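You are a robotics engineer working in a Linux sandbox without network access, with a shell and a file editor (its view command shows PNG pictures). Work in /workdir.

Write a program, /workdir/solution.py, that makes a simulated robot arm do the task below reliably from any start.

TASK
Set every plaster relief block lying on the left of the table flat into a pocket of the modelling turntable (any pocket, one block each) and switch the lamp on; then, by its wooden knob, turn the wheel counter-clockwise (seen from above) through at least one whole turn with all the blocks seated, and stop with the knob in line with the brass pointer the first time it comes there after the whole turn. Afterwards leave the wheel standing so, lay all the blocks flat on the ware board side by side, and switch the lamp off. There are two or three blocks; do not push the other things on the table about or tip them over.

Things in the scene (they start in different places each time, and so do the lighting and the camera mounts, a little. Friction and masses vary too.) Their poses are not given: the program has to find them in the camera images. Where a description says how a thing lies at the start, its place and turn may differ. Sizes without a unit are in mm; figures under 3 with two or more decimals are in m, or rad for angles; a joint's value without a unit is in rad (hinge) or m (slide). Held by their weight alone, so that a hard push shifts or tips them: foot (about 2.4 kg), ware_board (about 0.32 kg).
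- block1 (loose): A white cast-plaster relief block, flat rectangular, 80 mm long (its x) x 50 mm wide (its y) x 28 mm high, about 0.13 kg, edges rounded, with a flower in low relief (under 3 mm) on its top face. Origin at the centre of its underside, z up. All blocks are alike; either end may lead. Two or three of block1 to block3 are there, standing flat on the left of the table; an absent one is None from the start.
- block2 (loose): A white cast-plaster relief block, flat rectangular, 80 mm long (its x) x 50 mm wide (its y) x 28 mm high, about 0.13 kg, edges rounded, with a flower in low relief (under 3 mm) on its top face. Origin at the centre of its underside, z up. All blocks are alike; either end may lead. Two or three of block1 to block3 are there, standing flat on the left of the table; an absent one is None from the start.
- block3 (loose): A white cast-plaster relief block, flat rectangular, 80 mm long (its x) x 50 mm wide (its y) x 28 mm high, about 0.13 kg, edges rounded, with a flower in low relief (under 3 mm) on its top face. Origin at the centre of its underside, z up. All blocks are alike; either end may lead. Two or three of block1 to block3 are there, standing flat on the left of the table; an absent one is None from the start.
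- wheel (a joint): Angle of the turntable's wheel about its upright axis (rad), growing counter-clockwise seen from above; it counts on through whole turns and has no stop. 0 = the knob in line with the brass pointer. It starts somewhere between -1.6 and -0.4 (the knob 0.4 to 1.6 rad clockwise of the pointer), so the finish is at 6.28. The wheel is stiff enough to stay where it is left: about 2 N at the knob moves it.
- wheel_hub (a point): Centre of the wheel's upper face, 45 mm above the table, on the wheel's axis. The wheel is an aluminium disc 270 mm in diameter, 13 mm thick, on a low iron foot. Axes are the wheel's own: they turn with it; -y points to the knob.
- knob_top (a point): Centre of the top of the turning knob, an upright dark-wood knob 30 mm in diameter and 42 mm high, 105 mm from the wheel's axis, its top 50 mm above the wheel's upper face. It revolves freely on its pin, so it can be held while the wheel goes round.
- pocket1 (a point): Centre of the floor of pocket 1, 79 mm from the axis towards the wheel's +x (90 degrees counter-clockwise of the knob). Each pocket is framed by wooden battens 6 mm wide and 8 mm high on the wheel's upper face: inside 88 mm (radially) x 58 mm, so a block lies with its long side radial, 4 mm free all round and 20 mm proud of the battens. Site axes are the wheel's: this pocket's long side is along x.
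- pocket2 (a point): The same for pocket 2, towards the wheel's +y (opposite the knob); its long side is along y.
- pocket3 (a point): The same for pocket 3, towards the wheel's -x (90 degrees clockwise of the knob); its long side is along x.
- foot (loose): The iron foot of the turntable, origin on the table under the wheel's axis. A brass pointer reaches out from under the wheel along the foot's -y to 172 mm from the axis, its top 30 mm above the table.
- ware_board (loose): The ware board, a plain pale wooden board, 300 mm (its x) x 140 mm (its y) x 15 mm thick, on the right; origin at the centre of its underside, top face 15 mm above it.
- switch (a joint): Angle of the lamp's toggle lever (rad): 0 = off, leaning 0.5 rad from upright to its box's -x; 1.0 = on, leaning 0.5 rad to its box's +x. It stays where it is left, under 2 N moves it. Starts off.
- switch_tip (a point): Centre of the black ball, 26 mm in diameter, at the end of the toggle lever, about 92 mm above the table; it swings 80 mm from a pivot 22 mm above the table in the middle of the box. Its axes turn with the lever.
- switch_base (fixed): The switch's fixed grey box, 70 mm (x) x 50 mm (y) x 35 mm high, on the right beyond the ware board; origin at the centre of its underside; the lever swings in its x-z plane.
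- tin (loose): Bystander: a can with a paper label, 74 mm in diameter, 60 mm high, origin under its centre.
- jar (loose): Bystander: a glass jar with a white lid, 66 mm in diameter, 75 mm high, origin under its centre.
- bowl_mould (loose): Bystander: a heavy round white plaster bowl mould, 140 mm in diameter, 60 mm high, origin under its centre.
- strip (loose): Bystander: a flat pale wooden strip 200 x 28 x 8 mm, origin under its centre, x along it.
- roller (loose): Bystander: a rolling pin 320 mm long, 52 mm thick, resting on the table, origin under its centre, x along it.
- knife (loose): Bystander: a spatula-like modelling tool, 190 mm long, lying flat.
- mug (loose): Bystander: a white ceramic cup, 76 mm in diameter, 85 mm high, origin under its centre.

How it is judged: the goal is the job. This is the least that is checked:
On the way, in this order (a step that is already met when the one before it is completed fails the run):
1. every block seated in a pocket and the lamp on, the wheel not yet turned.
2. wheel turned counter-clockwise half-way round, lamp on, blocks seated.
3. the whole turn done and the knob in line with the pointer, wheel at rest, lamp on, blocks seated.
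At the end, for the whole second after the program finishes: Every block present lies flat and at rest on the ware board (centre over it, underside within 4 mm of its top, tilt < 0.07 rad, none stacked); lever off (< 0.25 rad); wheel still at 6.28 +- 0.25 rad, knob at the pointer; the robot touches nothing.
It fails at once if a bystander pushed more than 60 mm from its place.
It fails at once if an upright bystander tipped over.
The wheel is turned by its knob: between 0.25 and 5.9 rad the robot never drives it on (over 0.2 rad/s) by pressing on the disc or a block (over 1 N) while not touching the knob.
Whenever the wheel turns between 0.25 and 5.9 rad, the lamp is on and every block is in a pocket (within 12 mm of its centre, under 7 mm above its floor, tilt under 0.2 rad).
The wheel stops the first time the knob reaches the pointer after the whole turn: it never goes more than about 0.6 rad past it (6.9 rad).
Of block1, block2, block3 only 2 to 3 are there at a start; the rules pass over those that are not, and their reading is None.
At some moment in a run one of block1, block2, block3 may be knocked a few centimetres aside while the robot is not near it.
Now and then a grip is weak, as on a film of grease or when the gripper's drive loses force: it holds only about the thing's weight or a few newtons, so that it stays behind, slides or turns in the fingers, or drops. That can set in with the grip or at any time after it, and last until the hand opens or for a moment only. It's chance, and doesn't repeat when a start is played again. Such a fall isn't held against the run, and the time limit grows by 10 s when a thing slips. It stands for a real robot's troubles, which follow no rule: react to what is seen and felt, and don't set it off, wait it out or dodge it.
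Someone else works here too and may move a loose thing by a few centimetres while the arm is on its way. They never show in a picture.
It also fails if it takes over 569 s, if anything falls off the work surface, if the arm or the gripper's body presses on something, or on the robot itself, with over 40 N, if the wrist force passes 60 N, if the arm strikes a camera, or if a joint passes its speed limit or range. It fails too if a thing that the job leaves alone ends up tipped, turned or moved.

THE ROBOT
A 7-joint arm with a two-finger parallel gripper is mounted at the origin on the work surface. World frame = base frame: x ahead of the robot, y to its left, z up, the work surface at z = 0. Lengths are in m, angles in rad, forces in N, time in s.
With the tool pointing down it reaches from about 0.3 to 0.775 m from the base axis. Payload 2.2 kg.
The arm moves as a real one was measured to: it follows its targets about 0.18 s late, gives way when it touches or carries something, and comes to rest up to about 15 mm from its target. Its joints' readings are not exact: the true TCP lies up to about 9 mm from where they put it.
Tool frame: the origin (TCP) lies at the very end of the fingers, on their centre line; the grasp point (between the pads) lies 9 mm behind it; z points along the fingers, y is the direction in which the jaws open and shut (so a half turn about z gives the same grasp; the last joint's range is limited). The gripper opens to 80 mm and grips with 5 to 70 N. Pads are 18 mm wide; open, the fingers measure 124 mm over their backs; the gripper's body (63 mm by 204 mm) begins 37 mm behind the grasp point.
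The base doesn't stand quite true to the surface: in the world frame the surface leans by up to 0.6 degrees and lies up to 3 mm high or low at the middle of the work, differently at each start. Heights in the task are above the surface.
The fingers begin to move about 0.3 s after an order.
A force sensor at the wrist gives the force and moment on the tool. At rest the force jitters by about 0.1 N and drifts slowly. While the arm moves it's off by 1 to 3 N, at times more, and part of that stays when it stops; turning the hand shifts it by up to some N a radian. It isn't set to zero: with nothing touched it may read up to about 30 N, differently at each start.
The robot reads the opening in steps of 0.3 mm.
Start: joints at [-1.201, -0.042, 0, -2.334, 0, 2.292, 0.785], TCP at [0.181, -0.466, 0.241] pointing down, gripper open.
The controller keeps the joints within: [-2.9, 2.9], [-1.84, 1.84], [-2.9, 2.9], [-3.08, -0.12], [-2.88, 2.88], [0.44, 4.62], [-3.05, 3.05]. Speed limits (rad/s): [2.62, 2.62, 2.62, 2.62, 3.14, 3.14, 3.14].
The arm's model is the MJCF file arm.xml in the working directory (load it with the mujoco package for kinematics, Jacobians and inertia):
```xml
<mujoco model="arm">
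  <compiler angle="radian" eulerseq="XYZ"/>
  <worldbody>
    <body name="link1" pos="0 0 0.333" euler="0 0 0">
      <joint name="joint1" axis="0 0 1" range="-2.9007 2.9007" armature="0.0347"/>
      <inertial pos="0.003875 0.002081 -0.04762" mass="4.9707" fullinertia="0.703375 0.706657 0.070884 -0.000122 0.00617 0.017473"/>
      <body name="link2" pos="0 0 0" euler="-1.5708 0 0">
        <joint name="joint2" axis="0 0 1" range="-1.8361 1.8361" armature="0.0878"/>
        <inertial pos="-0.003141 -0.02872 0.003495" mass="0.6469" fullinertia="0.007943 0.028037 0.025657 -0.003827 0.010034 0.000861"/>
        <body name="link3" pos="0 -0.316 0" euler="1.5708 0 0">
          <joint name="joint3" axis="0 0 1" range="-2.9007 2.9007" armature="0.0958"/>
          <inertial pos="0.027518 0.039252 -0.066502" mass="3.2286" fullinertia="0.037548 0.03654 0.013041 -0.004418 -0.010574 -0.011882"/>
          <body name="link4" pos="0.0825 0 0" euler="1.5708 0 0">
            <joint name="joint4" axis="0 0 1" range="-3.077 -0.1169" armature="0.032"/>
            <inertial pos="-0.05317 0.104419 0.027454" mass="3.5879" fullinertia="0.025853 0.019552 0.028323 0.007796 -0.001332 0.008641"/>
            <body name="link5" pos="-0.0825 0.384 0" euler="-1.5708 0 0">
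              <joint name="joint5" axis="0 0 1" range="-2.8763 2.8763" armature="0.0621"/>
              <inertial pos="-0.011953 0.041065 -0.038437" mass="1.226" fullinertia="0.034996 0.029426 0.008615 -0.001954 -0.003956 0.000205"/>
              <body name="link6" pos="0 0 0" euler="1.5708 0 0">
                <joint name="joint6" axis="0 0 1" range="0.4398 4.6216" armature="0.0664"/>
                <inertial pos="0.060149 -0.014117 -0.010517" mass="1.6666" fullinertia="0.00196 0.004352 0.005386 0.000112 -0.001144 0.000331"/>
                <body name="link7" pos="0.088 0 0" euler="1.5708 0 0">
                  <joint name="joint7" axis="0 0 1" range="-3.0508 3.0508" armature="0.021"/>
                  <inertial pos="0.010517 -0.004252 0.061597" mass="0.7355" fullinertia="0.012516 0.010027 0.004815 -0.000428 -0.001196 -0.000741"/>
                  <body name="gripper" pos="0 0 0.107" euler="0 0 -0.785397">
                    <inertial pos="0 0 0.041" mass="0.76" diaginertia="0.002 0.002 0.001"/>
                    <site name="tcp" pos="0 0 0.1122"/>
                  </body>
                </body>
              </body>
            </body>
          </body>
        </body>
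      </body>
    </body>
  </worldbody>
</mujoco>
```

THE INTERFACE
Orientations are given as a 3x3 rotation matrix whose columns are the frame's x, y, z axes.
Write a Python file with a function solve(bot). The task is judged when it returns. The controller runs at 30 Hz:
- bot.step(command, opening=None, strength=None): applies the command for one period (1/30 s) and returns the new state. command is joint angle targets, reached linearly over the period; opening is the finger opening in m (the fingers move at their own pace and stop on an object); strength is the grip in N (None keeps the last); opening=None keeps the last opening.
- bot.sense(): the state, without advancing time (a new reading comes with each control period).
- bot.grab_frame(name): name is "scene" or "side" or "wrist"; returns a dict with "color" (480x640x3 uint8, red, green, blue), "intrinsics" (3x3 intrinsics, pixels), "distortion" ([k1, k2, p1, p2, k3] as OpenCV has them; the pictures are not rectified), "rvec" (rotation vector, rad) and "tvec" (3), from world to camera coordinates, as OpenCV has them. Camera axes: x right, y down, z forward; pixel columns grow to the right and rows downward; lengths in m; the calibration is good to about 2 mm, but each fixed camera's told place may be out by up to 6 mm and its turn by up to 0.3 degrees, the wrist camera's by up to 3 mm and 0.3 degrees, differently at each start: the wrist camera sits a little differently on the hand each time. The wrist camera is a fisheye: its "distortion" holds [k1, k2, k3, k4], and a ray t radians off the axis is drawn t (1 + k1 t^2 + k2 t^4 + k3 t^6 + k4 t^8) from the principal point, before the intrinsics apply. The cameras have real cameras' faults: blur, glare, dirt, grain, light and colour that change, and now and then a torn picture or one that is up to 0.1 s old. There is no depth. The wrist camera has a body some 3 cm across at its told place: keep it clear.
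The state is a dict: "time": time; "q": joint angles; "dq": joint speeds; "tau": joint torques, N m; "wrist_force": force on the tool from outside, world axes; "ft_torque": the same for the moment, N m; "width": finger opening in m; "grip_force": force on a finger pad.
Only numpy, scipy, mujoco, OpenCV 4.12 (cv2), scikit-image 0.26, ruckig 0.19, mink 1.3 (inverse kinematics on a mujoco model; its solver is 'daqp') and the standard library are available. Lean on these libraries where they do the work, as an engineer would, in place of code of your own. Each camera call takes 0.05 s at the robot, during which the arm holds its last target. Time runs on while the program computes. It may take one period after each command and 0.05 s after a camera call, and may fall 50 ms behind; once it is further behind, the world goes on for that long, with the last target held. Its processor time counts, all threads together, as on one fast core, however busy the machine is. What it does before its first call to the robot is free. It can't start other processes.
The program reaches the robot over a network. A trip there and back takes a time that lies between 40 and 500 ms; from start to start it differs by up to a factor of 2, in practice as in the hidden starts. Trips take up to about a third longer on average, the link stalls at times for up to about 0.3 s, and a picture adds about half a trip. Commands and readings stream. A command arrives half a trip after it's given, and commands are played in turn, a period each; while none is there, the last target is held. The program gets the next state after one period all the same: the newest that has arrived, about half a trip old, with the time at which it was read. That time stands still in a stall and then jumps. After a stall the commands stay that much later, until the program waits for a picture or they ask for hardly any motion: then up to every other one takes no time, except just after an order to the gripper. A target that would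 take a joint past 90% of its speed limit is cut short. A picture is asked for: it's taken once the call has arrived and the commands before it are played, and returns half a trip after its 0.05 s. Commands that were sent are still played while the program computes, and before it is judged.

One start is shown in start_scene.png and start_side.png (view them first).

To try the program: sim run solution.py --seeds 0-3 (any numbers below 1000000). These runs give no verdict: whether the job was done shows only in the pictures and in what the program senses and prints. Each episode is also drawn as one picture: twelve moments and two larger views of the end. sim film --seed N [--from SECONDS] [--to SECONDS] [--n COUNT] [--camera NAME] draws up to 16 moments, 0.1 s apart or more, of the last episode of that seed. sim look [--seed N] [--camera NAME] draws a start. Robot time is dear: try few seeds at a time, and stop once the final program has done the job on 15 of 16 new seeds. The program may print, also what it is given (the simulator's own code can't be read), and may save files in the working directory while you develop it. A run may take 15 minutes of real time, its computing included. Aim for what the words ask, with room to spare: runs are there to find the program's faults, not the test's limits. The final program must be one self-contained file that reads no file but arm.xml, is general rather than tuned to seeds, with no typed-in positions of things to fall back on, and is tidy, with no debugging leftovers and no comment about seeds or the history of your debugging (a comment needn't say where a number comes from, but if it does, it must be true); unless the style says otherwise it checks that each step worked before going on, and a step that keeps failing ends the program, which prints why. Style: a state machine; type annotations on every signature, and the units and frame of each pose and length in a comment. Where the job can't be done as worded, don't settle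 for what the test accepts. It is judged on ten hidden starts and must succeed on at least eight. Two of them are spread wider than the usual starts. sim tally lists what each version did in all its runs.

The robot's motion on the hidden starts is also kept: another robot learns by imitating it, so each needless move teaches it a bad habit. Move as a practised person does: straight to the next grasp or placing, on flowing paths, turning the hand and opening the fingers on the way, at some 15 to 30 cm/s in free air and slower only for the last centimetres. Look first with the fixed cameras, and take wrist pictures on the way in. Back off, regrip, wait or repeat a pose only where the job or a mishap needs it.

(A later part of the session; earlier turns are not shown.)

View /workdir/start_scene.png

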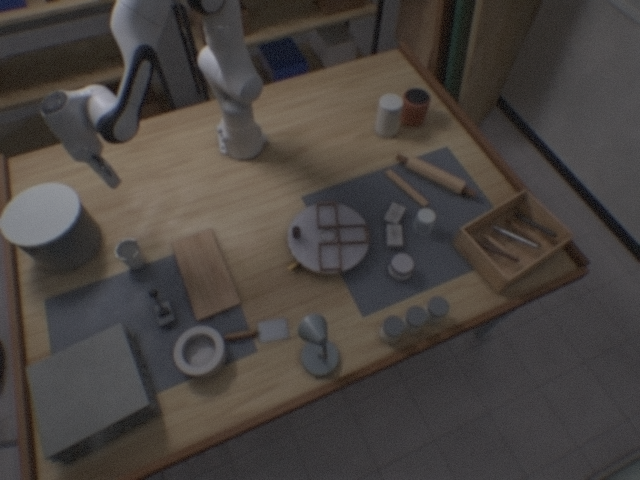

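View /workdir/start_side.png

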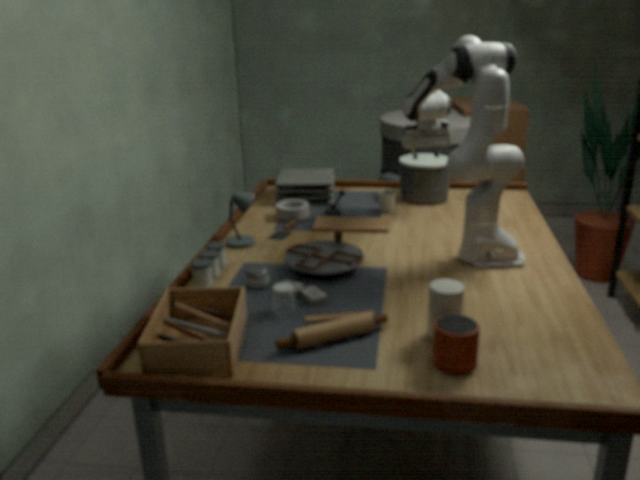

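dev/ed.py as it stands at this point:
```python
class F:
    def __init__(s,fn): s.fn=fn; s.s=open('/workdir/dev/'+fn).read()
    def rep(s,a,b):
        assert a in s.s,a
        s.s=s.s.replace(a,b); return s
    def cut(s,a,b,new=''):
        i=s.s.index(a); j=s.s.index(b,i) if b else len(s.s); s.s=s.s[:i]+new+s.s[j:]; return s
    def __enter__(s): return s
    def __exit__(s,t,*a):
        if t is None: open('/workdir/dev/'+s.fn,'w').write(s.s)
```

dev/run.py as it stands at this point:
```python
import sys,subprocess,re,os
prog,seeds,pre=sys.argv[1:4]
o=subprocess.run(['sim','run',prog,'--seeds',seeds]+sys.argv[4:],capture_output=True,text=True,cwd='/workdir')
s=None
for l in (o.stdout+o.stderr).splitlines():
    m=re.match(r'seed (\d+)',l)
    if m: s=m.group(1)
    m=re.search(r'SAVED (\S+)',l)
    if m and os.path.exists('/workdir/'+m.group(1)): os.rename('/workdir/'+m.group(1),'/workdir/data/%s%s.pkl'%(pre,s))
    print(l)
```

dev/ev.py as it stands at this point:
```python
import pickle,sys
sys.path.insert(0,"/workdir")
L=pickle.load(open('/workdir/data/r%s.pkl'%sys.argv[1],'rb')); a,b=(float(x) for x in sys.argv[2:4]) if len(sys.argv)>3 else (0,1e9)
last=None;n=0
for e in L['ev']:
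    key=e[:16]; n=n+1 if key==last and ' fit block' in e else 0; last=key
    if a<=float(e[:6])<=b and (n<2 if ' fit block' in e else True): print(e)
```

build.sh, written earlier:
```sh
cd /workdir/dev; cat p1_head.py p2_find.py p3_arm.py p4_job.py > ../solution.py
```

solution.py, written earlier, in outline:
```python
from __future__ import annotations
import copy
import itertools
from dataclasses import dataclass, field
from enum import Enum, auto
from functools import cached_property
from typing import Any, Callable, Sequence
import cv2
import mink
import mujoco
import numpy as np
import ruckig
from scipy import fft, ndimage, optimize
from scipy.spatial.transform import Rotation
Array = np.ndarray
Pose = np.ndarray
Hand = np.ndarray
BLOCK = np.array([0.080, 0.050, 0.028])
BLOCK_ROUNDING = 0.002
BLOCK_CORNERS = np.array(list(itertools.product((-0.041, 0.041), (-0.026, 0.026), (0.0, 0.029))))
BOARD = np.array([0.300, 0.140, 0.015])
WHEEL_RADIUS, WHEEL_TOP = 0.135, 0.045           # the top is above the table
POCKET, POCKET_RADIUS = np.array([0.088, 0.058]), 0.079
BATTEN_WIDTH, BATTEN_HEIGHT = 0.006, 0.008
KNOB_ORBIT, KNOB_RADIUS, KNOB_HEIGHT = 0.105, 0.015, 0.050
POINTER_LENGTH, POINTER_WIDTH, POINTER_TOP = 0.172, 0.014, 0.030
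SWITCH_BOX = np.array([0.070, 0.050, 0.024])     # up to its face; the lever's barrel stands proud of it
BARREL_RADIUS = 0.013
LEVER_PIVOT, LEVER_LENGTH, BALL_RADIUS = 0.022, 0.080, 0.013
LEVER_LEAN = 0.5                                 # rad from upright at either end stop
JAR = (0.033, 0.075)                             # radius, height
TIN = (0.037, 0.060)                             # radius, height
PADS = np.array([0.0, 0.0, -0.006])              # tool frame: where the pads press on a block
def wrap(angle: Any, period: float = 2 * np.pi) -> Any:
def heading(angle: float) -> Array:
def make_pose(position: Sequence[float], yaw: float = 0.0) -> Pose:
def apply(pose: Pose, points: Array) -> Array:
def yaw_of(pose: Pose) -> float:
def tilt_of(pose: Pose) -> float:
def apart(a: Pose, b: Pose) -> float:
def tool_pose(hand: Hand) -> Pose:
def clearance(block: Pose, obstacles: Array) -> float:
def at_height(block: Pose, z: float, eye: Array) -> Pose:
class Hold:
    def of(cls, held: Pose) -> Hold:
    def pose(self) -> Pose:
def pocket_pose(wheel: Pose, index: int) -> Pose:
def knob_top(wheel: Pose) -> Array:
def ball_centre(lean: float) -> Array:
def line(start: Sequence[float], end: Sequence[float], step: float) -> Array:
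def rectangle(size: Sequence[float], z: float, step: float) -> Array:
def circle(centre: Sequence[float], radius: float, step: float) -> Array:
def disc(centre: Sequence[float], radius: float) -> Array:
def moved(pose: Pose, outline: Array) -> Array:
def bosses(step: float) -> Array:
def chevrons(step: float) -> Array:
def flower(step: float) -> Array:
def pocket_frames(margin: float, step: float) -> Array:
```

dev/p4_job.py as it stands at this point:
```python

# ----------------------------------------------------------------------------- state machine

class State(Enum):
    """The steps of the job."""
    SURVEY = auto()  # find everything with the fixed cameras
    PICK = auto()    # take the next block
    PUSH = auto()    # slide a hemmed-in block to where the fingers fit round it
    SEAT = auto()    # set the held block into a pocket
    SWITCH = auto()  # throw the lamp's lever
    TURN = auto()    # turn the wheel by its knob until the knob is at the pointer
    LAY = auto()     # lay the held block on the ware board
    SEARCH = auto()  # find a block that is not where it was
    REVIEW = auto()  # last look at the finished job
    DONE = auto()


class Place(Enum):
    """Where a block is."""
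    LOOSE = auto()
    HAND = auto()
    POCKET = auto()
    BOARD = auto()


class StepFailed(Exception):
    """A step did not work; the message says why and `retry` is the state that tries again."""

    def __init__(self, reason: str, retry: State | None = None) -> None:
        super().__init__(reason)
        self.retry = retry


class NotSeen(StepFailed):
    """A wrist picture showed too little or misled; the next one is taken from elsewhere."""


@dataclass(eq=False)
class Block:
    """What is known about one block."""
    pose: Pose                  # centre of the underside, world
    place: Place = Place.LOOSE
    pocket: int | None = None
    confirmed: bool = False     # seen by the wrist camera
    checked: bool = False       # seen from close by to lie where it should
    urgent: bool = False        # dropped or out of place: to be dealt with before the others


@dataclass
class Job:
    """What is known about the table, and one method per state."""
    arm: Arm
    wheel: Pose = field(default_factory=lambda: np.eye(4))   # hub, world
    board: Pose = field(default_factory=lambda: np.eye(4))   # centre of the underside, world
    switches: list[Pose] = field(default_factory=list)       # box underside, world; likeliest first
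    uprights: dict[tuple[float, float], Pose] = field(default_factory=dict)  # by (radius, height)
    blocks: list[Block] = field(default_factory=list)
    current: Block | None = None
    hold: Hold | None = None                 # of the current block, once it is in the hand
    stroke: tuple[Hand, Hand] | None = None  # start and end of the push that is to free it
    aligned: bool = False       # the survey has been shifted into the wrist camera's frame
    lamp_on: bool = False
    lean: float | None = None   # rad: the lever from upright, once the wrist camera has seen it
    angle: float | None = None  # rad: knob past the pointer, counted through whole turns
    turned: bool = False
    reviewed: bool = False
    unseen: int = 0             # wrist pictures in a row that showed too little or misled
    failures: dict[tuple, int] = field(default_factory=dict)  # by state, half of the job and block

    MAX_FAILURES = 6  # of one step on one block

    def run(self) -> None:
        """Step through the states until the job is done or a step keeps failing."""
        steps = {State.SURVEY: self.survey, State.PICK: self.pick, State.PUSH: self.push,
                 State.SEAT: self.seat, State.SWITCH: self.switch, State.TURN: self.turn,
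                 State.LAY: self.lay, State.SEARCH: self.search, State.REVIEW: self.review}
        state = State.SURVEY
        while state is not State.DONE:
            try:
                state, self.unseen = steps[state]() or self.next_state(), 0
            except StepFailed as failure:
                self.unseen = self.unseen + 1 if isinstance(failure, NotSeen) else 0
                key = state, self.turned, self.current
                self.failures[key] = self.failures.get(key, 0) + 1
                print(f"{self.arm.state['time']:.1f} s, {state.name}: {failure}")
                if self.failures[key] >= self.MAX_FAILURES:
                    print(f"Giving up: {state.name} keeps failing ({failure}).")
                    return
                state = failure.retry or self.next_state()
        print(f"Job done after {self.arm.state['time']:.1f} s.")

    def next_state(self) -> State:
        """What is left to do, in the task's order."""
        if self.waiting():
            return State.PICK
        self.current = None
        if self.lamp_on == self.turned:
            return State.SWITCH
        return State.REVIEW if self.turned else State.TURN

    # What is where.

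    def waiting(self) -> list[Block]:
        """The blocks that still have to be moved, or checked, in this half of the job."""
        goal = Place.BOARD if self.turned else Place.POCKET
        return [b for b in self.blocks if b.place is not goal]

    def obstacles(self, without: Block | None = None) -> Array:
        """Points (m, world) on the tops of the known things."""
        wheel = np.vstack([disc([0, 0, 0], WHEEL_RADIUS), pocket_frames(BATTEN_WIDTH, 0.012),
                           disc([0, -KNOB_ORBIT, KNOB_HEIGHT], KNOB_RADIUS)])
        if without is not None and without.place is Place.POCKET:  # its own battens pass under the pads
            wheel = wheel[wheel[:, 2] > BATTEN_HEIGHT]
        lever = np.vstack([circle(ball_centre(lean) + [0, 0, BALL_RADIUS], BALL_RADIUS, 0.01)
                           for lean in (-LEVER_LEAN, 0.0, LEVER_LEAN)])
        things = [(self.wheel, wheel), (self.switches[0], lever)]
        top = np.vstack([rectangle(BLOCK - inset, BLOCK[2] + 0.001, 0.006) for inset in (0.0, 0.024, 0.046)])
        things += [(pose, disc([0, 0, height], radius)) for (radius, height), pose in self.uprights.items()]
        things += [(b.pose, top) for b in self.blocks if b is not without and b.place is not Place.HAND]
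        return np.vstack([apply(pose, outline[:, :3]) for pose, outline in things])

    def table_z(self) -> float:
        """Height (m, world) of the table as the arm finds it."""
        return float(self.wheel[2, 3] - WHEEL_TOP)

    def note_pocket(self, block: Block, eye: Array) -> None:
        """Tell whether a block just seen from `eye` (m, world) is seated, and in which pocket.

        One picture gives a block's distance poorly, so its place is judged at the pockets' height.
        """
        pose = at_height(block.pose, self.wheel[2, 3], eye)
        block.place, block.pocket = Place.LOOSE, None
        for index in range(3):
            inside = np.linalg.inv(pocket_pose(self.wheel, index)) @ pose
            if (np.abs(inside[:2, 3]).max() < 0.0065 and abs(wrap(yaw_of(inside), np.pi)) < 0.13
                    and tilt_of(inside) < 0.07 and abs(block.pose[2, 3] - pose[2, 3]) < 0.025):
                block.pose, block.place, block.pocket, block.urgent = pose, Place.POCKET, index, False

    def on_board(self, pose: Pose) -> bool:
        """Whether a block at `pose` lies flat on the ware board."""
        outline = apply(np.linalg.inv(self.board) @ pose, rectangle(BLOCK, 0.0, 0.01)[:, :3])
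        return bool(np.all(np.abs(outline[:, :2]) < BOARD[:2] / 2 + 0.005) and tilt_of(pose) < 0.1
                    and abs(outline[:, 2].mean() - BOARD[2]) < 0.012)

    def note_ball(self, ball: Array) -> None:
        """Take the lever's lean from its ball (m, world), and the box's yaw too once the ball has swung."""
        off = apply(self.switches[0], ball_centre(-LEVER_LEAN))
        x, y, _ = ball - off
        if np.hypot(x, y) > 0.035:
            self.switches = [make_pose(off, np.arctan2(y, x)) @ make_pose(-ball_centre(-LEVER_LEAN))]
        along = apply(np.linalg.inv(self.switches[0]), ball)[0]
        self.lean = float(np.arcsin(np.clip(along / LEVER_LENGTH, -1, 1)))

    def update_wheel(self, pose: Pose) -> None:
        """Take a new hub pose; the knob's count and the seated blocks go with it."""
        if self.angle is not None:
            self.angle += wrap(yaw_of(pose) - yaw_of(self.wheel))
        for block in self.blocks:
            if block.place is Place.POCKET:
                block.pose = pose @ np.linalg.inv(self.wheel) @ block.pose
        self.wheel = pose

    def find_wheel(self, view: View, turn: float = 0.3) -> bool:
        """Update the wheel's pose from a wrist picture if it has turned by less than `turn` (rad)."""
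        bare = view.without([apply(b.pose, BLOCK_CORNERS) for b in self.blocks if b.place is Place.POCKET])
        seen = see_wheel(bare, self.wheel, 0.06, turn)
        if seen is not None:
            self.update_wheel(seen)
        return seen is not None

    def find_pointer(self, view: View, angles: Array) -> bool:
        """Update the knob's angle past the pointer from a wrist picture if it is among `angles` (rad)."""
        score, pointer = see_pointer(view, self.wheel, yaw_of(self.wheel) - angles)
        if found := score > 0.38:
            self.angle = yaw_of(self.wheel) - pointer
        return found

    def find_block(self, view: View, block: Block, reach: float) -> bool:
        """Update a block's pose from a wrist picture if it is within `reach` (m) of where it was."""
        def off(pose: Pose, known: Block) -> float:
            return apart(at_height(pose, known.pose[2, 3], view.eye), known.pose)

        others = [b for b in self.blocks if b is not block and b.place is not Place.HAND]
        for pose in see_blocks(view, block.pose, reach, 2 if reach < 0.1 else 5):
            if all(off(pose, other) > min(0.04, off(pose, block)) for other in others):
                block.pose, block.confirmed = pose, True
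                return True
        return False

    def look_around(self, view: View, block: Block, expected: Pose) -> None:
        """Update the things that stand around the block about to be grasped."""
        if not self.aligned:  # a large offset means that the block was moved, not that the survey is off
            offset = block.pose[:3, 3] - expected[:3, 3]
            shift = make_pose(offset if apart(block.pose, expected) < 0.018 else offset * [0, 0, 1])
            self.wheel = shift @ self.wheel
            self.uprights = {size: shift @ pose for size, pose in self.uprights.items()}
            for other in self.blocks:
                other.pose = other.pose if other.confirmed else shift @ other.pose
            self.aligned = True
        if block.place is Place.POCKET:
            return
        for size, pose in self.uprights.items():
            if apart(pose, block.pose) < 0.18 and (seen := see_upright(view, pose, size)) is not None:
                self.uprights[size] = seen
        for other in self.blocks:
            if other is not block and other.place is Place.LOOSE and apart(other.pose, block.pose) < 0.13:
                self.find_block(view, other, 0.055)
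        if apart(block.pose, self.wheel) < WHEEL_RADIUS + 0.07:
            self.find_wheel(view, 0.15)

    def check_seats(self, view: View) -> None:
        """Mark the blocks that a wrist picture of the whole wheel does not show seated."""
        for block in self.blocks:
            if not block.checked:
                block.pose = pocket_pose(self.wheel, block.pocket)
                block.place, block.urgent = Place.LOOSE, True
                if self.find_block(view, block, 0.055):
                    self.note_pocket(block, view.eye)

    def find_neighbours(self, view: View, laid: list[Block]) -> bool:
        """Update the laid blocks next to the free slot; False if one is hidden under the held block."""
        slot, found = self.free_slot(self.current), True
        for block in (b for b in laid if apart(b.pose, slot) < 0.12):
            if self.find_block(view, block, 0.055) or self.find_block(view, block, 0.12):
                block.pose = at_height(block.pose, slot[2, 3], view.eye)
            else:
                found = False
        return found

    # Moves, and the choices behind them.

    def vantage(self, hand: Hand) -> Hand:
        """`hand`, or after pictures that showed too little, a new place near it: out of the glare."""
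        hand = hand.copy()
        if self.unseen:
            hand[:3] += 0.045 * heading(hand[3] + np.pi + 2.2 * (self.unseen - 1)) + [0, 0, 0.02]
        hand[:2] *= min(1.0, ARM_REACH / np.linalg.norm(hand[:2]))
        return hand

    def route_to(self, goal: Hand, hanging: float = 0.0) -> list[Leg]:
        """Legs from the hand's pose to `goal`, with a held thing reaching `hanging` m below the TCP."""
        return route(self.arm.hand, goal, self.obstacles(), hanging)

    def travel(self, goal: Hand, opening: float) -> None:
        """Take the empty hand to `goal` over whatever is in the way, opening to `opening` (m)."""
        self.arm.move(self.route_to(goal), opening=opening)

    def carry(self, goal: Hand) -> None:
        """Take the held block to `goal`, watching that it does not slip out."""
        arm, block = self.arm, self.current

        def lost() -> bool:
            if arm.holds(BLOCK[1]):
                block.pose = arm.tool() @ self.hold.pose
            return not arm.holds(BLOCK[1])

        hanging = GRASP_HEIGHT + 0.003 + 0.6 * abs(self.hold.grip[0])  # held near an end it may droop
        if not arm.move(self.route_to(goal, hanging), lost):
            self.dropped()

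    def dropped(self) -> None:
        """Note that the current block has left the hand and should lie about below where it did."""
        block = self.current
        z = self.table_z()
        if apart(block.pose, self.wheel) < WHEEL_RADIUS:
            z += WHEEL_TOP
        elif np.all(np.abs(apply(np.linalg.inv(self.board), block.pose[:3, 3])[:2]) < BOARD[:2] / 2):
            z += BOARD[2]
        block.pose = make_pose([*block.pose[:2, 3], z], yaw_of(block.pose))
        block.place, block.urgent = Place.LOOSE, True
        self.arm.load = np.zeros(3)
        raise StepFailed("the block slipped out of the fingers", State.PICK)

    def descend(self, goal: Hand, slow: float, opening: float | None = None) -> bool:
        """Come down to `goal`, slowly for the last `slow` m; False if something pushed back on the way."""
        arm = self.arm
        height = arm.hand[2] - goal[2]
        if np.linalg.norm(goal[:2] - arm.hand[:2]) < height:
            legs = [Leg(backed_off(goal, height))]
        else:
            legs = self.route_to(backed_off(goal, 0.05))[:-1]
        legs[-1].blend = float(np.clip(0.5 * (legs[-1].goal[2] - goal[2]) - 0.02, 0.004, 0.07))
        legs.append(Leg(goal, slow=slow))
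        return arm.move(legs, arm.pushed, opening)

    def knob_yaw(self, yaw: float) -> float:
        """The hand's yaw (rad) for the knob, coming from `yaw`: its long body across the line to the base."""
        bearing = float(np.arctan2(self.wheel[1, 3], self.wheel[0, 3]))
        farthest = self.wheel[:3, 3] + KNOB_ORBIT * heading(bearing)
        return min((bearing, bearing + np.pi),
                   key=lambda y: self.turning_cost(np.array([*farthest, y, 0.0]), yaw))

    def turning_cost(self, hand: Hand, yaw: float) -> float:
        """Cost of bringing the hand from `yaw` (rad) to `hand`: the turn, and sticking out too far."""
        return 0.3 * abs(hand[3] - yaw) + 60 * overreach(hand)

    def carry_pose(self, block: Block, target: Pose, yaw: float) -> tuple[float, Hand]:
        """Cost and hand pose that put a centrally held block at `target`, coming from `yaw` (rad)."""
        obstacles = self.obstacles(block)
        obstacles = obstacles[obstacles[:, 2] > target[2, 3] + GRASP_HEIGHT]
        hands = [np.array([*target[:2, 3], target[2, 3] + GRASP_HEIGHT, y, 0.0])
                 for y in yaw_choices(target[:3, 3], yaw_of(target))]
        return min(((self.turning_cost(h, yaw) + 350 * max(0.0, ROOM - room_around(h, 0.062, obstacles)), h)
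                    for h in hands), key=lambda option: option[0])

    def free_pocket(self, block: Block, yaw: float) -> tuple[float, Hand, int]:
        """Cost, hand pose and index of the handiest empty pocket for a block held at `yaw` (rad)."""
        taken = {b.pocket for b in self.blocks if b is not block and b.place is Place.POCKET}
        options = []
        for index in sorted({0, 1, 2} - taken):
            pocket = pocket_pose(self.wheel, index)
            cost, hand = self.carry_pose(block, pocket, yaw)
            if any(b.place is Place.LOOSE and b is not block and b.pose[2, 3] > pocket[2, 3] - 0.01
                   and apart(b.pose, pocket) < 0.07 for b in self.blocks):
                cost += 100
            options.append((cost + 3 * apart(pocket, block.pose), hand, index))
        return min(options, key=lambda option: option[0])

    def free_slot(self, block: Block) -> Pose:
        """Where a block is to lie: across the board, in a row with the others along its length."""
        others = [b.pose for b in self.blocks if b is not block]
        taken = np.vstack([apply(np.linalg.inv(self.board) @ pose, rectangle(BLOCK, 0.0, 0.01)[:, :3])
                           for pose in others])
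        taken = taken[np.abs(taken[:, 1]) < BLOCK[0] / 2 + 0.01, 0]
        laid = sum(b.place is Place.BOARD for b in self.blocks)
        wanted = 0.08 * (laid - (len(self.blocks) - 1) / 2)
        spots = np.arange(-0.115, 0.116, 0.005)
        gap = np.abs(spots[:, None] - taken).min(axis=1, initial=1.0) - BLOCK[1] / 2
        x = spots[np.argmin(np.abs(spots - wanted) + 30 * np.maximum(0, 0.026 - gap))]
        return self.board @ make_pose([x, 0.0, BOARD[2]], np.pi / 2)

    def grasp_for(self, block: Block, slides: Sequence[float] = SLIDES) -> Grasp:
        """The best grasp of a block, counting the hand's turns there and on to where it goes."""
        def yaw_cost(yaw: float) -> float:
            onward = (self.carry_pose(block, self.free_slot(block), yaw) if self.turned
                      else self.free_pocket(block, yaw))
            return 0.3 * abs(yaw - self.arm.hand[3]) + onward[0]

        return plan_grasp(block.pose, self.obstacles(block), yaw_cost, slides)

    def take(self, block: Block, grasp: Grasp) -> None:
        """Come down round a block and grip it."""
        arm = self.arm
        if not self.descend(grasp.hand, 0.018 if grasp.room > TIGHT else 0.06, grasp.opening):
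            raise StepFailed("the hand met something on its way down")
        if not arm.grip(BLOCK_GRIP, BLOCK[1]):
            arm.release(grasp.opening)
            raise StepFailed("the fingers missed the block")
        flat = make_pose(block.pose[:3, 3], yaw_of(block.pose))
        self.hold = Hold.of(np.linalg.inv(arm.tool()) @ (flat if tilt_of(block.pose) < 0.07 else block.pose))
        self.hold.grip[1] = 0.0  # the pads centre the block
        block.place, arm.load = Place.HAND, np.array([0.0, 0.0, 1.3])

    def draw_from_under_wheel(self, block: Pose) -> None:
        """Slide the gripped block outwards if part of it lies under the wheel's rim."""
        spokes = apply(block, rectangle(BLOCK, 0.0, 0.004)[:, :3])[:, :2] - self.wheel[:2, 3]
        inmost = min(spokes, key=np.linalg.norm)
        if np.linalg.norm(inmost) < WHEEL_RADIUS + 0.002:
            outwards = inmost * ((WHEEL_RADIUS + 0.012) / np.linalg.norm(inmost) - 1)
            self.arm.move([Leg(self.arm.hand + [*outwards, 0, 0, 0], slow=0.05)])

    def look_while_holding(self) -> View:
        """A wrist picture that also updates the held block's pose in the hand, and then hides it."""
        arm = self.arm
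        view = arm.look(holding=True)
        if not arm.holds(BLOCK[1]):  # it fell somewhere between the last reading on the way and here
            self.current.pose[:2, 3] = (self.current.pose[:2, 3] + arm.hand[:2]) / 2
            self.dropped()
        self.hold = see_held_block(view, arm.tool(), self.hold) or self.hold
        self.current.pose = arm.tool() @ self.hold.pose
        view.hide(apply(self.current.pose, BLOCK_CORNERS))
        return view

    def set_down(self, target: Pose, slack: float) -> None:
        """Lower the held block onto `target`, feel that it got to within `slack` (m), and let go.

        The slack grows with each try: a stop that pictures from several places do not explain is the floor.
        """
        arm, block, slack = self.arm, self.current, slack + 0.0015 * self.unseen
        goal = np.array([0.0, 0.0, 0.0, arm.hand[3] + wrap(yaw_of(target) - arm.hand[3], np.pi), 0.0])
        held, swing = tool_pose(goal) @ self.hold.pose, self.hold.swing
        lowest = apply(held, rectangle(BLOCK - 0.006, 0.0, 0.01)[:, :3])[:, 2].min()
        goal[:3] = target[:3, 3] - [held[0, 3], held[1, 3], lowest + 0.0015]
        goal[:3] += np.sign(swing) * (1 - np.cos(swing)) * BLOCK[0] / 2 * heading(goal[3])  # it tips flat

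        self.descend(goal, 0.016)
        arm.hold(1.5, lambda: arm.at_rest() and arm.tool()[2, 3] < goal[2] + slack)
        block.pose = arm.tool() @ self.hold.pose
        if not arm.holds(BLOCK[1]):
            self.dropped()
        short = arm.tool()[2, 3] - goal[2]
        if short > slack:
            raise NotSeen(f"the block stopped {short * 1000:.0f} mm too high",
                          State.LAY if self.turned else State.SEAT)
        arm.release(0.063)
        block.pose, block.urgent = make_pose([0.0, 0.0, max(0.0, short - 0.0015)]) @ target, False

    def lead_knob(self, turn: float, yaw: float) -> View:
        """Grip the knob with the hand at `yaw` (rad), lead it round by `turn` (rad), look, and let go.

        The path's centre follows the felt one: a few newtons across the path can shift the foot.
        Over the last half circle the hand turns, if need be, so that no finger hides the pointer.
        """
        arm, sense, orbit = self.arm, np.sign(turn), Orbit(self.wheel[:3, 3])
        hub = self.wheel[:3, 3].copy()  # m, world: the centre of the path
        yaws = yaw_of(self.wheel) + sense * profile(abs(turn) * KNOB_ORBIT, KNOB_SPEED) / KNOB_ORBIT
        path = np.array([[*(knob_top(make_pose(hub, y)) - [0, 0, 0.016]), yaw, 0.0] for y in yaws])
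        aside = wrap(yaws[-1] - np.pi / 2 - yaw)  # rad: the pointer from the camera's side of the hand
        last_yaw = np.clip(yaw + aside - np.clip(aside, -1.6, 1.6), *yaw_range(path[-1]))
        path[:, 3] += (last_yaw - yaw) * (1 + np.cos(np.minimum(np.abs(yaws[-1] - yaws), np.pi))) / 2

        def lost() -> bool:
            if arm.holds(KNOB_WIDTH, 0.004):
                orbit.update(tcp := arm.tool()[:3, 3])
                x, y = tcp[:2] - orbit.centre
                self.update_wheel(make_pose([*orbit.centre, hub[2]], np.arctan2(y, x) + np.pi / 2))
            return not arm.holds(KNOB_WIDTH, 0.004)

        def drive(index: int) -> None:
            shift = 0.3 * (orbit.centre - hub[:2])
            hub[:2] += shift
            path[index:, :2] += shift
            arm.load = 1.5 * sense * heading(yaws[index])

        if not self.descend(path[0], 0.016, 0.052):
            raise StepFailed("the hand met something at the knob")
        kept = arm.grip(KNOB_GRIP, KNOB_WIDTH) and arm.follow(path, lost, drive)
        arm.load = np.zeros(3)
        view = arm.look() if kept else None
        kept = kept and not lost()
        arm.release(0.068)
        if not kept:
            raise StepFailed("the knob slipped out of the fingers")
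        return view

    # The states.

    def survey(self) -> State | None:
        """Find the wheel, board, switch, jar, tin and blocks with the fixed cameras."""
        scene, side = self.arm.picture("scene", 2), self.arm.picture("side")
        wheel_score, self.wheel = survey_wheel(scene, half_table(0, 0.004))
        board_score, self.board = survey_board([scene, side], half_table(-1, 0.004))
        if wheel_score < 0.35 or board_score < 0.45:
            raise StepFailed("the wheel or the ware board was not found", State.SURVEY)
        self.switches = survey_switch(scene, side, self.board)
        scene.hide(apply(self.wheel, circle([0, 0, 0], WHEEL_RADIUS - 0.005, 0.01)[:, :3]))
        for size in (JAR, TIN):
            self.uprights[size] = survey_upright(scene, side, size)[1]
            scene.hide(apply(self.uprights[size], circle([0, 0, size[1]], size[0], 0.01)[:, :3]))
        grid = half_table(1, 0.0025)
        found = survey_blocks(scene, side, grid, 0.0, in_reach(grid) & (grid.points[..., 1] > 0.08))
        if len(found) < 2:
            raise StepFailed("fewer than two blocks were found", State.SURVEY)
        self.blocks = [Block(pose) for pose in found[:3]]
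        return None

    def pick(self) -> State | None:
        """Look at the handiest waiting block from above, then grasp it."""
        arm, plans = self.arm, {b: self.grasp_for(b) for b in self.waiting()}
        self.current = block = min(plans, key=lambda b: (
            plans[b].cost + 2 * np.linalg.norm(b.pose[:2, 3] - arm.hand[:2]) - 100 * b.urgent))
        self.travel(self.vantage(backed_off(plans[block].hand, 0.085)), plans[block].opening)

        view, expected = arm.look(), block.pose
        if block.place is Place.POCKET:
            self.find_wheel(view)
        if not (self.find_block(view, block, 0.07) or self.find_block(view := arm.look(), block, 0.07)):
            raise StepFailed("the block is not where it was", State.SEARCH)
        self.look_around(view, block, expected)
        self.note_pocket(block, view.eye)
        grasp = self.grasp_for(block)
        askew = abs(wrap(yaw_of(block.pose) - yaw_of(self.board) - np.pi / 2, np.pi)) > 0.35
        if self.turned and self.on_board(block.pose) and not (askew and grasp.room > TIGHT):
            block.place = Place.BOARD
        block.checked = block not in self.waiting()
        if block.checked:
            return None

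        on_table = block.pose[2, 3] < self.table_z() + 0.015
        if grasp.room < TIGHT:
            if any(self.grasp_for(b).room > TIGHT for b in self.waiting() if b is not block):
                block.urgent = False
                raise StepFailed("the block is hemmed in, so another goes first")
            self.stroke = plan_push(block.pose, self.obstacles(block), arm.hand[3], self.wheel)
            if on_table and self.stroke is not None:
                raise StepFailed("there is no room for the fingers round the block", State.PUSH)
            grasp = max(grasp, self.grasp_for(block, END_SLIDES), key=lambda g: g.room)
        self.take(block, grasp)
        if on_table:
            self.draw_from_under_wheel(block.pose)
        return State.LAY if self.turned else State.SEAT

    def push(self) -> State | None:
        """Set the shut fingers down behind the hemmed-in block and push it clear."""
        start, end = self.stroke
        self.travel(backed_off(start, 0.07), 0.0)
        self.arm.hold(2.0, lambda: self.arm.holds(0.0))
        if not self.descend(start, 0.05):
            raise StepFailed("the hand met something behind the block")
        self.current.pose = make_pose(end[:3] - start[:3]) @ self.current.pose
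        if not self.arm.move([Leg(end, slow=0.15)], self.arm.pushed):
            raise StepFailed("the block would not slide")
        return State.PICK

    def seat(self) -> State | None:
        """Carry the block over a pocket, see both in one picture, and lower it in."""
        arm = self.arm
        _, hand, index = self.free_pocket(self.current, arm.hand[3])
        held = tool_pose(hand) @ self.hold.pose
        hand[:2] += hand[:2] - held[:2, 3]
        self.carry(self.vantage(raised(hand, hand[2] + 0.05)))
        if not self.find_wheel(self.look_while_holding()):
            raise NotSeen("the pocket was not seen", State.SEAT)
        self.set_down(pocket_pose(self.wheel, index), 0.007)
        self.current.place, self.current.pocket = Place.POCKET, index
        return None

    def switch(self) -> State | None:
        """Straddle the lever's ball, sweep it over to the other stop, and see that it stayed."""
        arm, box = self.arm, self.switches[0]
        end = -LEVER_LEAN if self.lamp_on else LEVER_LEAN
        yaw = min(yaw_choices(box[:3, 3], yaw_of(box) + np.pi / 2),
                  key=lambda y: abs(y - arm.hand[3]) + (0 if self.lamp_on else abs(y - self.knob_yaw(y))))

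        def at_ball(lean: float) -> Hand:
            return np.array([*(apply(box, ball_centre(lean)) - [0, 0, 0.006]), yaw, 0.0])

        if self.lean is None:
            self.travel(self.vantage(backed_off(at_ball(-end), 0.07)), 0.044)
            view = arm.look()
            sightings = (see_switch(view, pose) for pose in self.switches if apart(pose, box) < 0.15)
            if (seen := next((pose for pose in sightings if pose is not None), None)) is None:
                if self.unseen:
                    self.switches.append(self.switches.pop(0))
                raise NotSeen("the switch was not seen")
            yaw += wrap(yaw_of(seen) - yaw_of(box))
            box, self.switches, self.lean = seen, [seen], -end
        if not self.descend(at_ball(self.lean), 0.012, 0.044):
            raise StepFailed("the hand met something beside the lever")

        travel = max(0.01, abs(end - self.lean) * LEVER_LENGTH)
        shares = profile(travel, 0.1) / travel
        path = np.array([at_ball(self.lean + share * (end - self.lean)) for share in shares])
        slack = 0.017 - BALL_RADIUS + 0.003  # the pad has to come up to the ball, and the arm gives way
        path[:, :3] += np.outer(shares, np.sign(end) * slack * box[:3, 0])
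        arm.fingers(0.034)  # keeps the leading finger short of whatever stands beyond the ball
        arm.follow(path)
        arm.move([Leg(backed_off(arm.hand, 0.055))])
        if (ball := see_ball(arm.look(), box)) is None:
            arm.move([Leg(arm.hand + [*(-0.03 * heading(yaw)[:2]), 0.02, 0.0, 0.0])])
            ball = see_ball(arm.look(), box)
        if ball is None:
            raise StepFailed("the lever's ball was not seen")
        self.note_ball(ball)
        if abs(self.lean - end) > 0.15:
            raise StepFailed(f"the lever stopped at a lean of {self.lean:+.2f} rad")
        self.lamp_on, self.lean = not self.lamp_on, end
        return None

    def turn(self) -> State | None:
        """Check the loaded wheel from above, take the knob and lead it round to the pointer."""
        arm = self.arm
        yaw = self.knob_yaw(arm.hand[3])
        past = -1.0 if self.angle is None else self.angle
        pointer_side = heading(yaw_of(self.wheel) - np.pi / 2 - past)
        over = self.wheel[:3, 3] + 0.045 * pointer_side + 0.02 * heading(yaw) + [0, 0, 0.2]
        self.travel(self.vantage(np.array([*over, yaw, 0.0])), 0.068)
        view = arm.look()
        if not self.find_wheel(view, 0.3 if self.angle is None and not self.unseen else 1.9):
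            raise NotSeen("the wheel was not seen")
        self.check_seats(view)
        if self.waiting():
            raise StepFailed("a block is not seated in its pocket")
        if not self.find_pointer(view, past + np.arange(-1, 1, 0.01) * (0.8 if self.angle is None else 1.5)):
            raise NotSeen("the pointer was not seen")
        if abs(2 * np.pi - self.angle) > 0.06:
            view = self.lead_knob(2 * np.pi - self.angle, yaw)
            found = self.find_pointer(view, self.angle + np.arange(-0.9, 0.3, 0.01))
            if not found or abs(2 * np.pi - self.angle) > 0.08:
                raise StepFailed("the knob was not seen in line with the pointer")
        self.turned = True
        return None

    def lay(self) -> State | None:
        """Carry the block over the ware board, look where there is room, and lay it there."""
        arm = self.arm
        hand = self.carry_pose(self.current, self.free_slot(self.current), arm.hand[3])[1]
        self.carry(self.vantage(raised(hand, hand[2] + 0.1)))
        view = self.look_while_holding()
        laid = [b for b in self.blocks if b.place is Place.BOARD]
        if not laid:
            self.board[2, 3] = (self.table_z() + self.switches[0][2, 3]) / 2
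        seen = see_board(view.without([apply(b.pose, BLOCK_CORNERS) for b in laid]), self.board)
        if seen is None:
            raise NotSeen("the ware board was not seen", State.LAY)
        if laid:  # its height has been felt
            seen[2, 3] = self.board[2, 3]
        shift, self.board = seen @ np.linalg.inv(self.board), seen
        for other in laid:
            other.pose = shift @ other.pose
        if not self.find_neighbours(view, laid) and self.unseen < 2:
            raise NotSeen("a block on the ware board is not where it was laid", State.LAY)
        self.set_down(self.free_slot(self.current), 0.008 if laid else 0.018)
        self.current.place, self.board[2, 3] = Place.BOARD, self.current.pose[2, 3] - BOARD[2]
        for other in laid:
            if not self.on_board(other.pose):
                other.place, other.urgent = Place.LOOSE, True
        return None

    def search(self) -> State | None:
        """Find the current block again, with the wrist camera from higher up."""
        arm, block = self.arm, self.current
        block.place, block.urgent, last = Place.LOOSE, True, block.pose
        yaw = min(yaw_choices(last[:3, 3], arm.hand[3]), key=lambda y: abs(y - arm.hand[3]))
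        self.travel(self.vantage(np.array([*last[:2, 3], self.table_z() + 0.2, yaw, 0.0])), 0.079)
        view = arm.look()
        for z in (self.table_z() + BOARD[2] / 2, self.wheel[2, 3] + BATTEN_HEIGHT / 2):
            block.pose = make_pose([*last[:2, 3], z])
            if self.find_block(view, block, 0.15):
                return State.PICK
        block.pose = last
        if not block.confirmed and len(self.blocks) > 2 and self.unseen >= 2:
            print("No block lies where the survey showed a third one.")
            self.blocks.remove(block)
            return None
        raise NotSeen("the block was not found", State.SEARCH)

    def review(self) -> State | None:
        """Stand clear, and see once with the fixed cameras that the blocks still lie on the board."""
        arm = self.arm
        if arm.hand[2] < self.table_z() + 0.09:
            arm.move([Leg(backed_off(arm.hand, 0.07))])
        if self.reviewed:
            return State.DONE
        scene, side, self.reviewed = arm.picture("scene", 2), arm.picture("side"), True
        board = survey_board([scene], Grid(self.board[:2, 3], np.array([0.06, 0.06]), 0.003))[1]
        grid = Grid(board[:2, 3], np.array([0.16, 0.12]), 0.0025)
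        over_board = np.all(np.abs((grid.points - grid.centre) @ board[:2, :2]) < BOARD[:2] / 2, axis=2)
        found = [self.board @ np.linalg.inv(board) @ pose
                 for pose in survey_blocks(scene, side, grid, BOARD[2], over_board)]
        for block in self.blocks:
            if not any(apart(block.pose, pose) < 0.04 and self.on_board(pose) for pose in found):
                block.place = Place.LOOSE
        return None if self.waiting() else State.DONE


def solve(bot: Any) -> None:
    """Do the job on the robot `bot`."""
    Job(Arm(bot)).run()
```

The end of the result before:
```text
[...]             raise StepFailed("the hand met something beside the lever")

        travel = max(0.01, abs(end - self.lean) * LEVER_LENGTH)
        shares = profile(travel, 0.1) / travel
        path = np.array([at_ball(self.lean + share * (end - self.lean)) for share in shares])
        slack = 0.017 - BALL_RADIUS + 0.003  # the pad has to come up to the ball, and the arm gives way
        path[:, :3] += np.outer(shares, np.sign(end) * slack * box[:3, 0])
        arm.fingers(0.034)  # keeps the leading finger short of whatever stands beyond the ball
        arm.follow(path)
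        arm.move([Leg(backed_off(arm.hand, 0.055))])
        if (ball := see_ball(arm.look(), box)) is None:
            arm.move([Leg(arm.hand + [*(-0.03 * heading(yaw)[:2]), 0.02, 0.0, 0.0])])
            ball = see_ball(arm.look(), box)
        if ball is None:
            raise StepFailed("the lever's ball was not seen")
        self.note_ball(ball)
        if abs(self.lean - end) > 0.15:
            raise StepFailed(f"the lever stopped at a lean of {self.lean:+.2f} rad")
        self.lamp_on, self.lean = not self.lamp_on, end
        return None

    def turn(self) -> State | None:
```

```bash
cd /workdir/dev; python - <<'E'
import pickle,sys
sys.path.insert(0,'/workdir')
import solution as S, numpy as np
np.set_printoptions(precision=4,suppress=True)
L=pickle.load(open('/workdir/data/r735.pkl','rb'))
for e in L['ev']:
    if ' f11 ' in e: print(e)
import glob
for fn in sorted(glob.glob('/workdir/data/r*.pkl')):
    L=pickle.load(open(fn,'rb'))
    for f in L['f']:
        c={c[0]:c for c in f['calls']}
        if 'see_pointer' in c and 'see_blocks' in c:
            v=S.View(f,.8); w=c['see_pointer'][1][0]; u=v.project(S.apply(w,S.circle([0,0,.02],.125,.01)[:,:3])); out=[]
            for n,a,cl in f['calls']:
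                if n=='see_blocks':
                    v.clear=cl; p=a[0]; out.append('%.2f'%v.sees(S.apply(p,S.rectangle(S.BLOCK,.028,.003)[:,:3])).mean())
            print(fn[14:-4],u.min(0).astype(int),u.max(0).astype(int),out); break
E
```

```text
  49.6 k1121 f11     fit batten sup 0.93 vis 0.83 [ 0.5451 -0.0557  0.0494] yaw -0.681 tilt 0.001
  49.6 k1121 f11     fit batten sup 0.52 vis 0.88 [ 0.5948 -0.0961  0.0495] yaw -0.682 tilt 0.000
  49.6 k1121 f11     fit batten sup 0.46 vis 0.84 [ 0.5855 -0.0065  0.0507] yaw -0.683 tilt 0.000
  49.6 k1121 f11     fit block_ sup 0.97 vis 1.00 [0.5941 0.0128 0.0463] yaw 0.886 tilt 0.006 tr 0.40
  49.6 k1121 f11     fit block_ sup 0.64 vis 1.00 [ 0.5514 -0.0509  0.0463] yaw 2.541 tilt 0.007
  49.6 k1121 f11     fit block_ sup 0.85 vis 0.75 [ 0.4989 -0.0172  0.0517] yaw 2.456 tilt 0.003 tr 0.23
  49.6 k1121 f11     fit block_ sup 0.64 vis 0.90 [0.5258 0.0362 0.0495] yaw 3.133 tilt 0.003 tr 0.14
  49.6 k1121 f11     fit block_ sup 1.00 vis 1.00 [ 0.6093 -0.1048  0.0516] yaw 2.457 tilt 0.029 tr 0.49
  49.6 k1121 f11     fit block_ sup 0.90 vis 1.00 [ 0.5563 -0.0577  0.0528] yaw 0.906 tilt 0.005 tr 0.17
  49.6 k1121 f11 !! 49.6 s, TURN: a block is not seated in its pocket
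  49.6 k1121 f11 PICK
r100 [214  51] [554 384] ['1.00', '0.84']
r101 [211  49] [555 385] ['1.00', '0.85']
r102 [209  52] [553 387] ['1.00', '0.85']
r103 [213  83] [549 405] ['1.00', '1.00', '1.00']
r104 [211  90] [545 408] ['1.00', '1.00']
r105 [108  36] [456 373] ['1.00', '1.00']
r106 [104  39] [451 376] ['1.00']
r107 [103  39] [448 375] ['1.00']
r13 [207  27] [563 378] ['1.00', '1.00', '1.00']
r14 [108  38] [456 376] ['1.00', '1.00', '1.00']
r17 [130 -50] [509 322] ['0.59', '1.00', '1.00']
r20 [107  37] [454 374] ['1.00', '1.00', '1.00']
r26 [206  37] [552 376] ['1.00', '0.97']
r402 [108  60] [453 390] ['1.00', '0.69']
r5 [194 111] [527 420] ['1.00', '0.81', '1.00']
r506 [207  31] [554 373] ['1.00', '1.00', '0.98']
r622 [108  31] [458 372] ['1.00', '1.00']
r7 [214  80] [546 399] ['1.00', '1.00']
r713 [109   3] [465 352] ['1.00', '1.00', '1.00']
r721 [124  94] [464 412] ['1.00', '1.00', '0.65']
r723 [108  51] [451 382] ['1.00', '1.00', '0.84']
r735 [115  77] [454 398] ['1.00', '1.00']
r9 [210  26] [556 368] ['1.00', '1.00', '1.00']
```

```bash
cd /workdir/dev; python - <<'E'
from ed import F
with F('p4_job.py') as f:
    f.rep('''        pointer_side = heading(yaw_of(self.wheel) - np.pi / 2 - past)
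        over = self.wheel[:3, 3] + 0.045 * pointer_side + 0.02 * heading(yaw) + [0, 0, 0.2]
''','''        pointer_side = np.sign(wrap(yaw_of(self.wheel) - np.pi / 2 - past - yaw))
        over = self.wheel[:3, 3] + 0.04 * heading(yaw + pointer_side * np.pi / 2) + [0, 0, 0.2]
''')
E
sh build.sh; python run.py dev/rec.py 735 r | grep -v 'drawn\|SAVED'; python ev.py 735 38 120 | grep -v 'fit b' | grep -A5 'SWITCH\|TURN'; python show.py 735 9 10 11 -q
```

View /workdir/pics/a.png

```text
seed 735: ran (106.68 s, 2.73 s of it while the program computed)
  peaks (forces smoothed over 0.04 s; joint_speed as a share of its limit): {'wrist_N': 12.3, 'joint_speed': 0.4}; upsets: ['block3 knocked at 28.7 s']
  printed:
    Job done after 103.2 s.
1 run
  38.3 k 873 f 8 SWITCH
  41.8 k 948 f 9     fit switch sup 0.89 vis 1.00 [ 0.4672 -0.4379  0.0023] yaw -0.174 tilt 0.003
  41.8 k 948 f 9     see_ball [ 0.4292 -0.4329  0.0993]
  41.8 k 948 f 9   descend [ 0.4292 -0.4311  0.0884 -1.7451  0.    ]
  46.1 k1050 f10     see_ball [ 0.5052 -0.4429  0.0993]
  46.1 k1050 f10 TURN
  49.1 k1113 f11     see_pointer (1.1144133089652453, -0.05782688062943897)
  49.1 k1113 f11   descend [ 0.4792 -0.1374  0.084  -0.103   0.    ]
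  52.3 k1204 f11   grip True w 0.0290 f 25.0 err [ 0.5  0.1 -0.4]
  61.5 k1449 f12     see_pointer (1.1202665282372735, -6.341012187809028)
  61.5 k1449 f12   angle 6.290
--
  95.1 k2264 f18 SWITCH
  95.1 k2264 f18   descend [ 0.505  -0.4428  0.0884 -1.7237  0.    ]
 100.6 k2402 f19     see_ball [ 0.4291 -0.432   0.0992]
 100.6 k2402 f19 REVIEW
 103.2 k2402 f22     survey_blocks [array([ 0.4957, -0.2646]), array([ 0.4157, -0.2721]), array([ 0.3357, -0.2771])]
 103.2 k2402 f22 !! Job done after 103.2 s.
```

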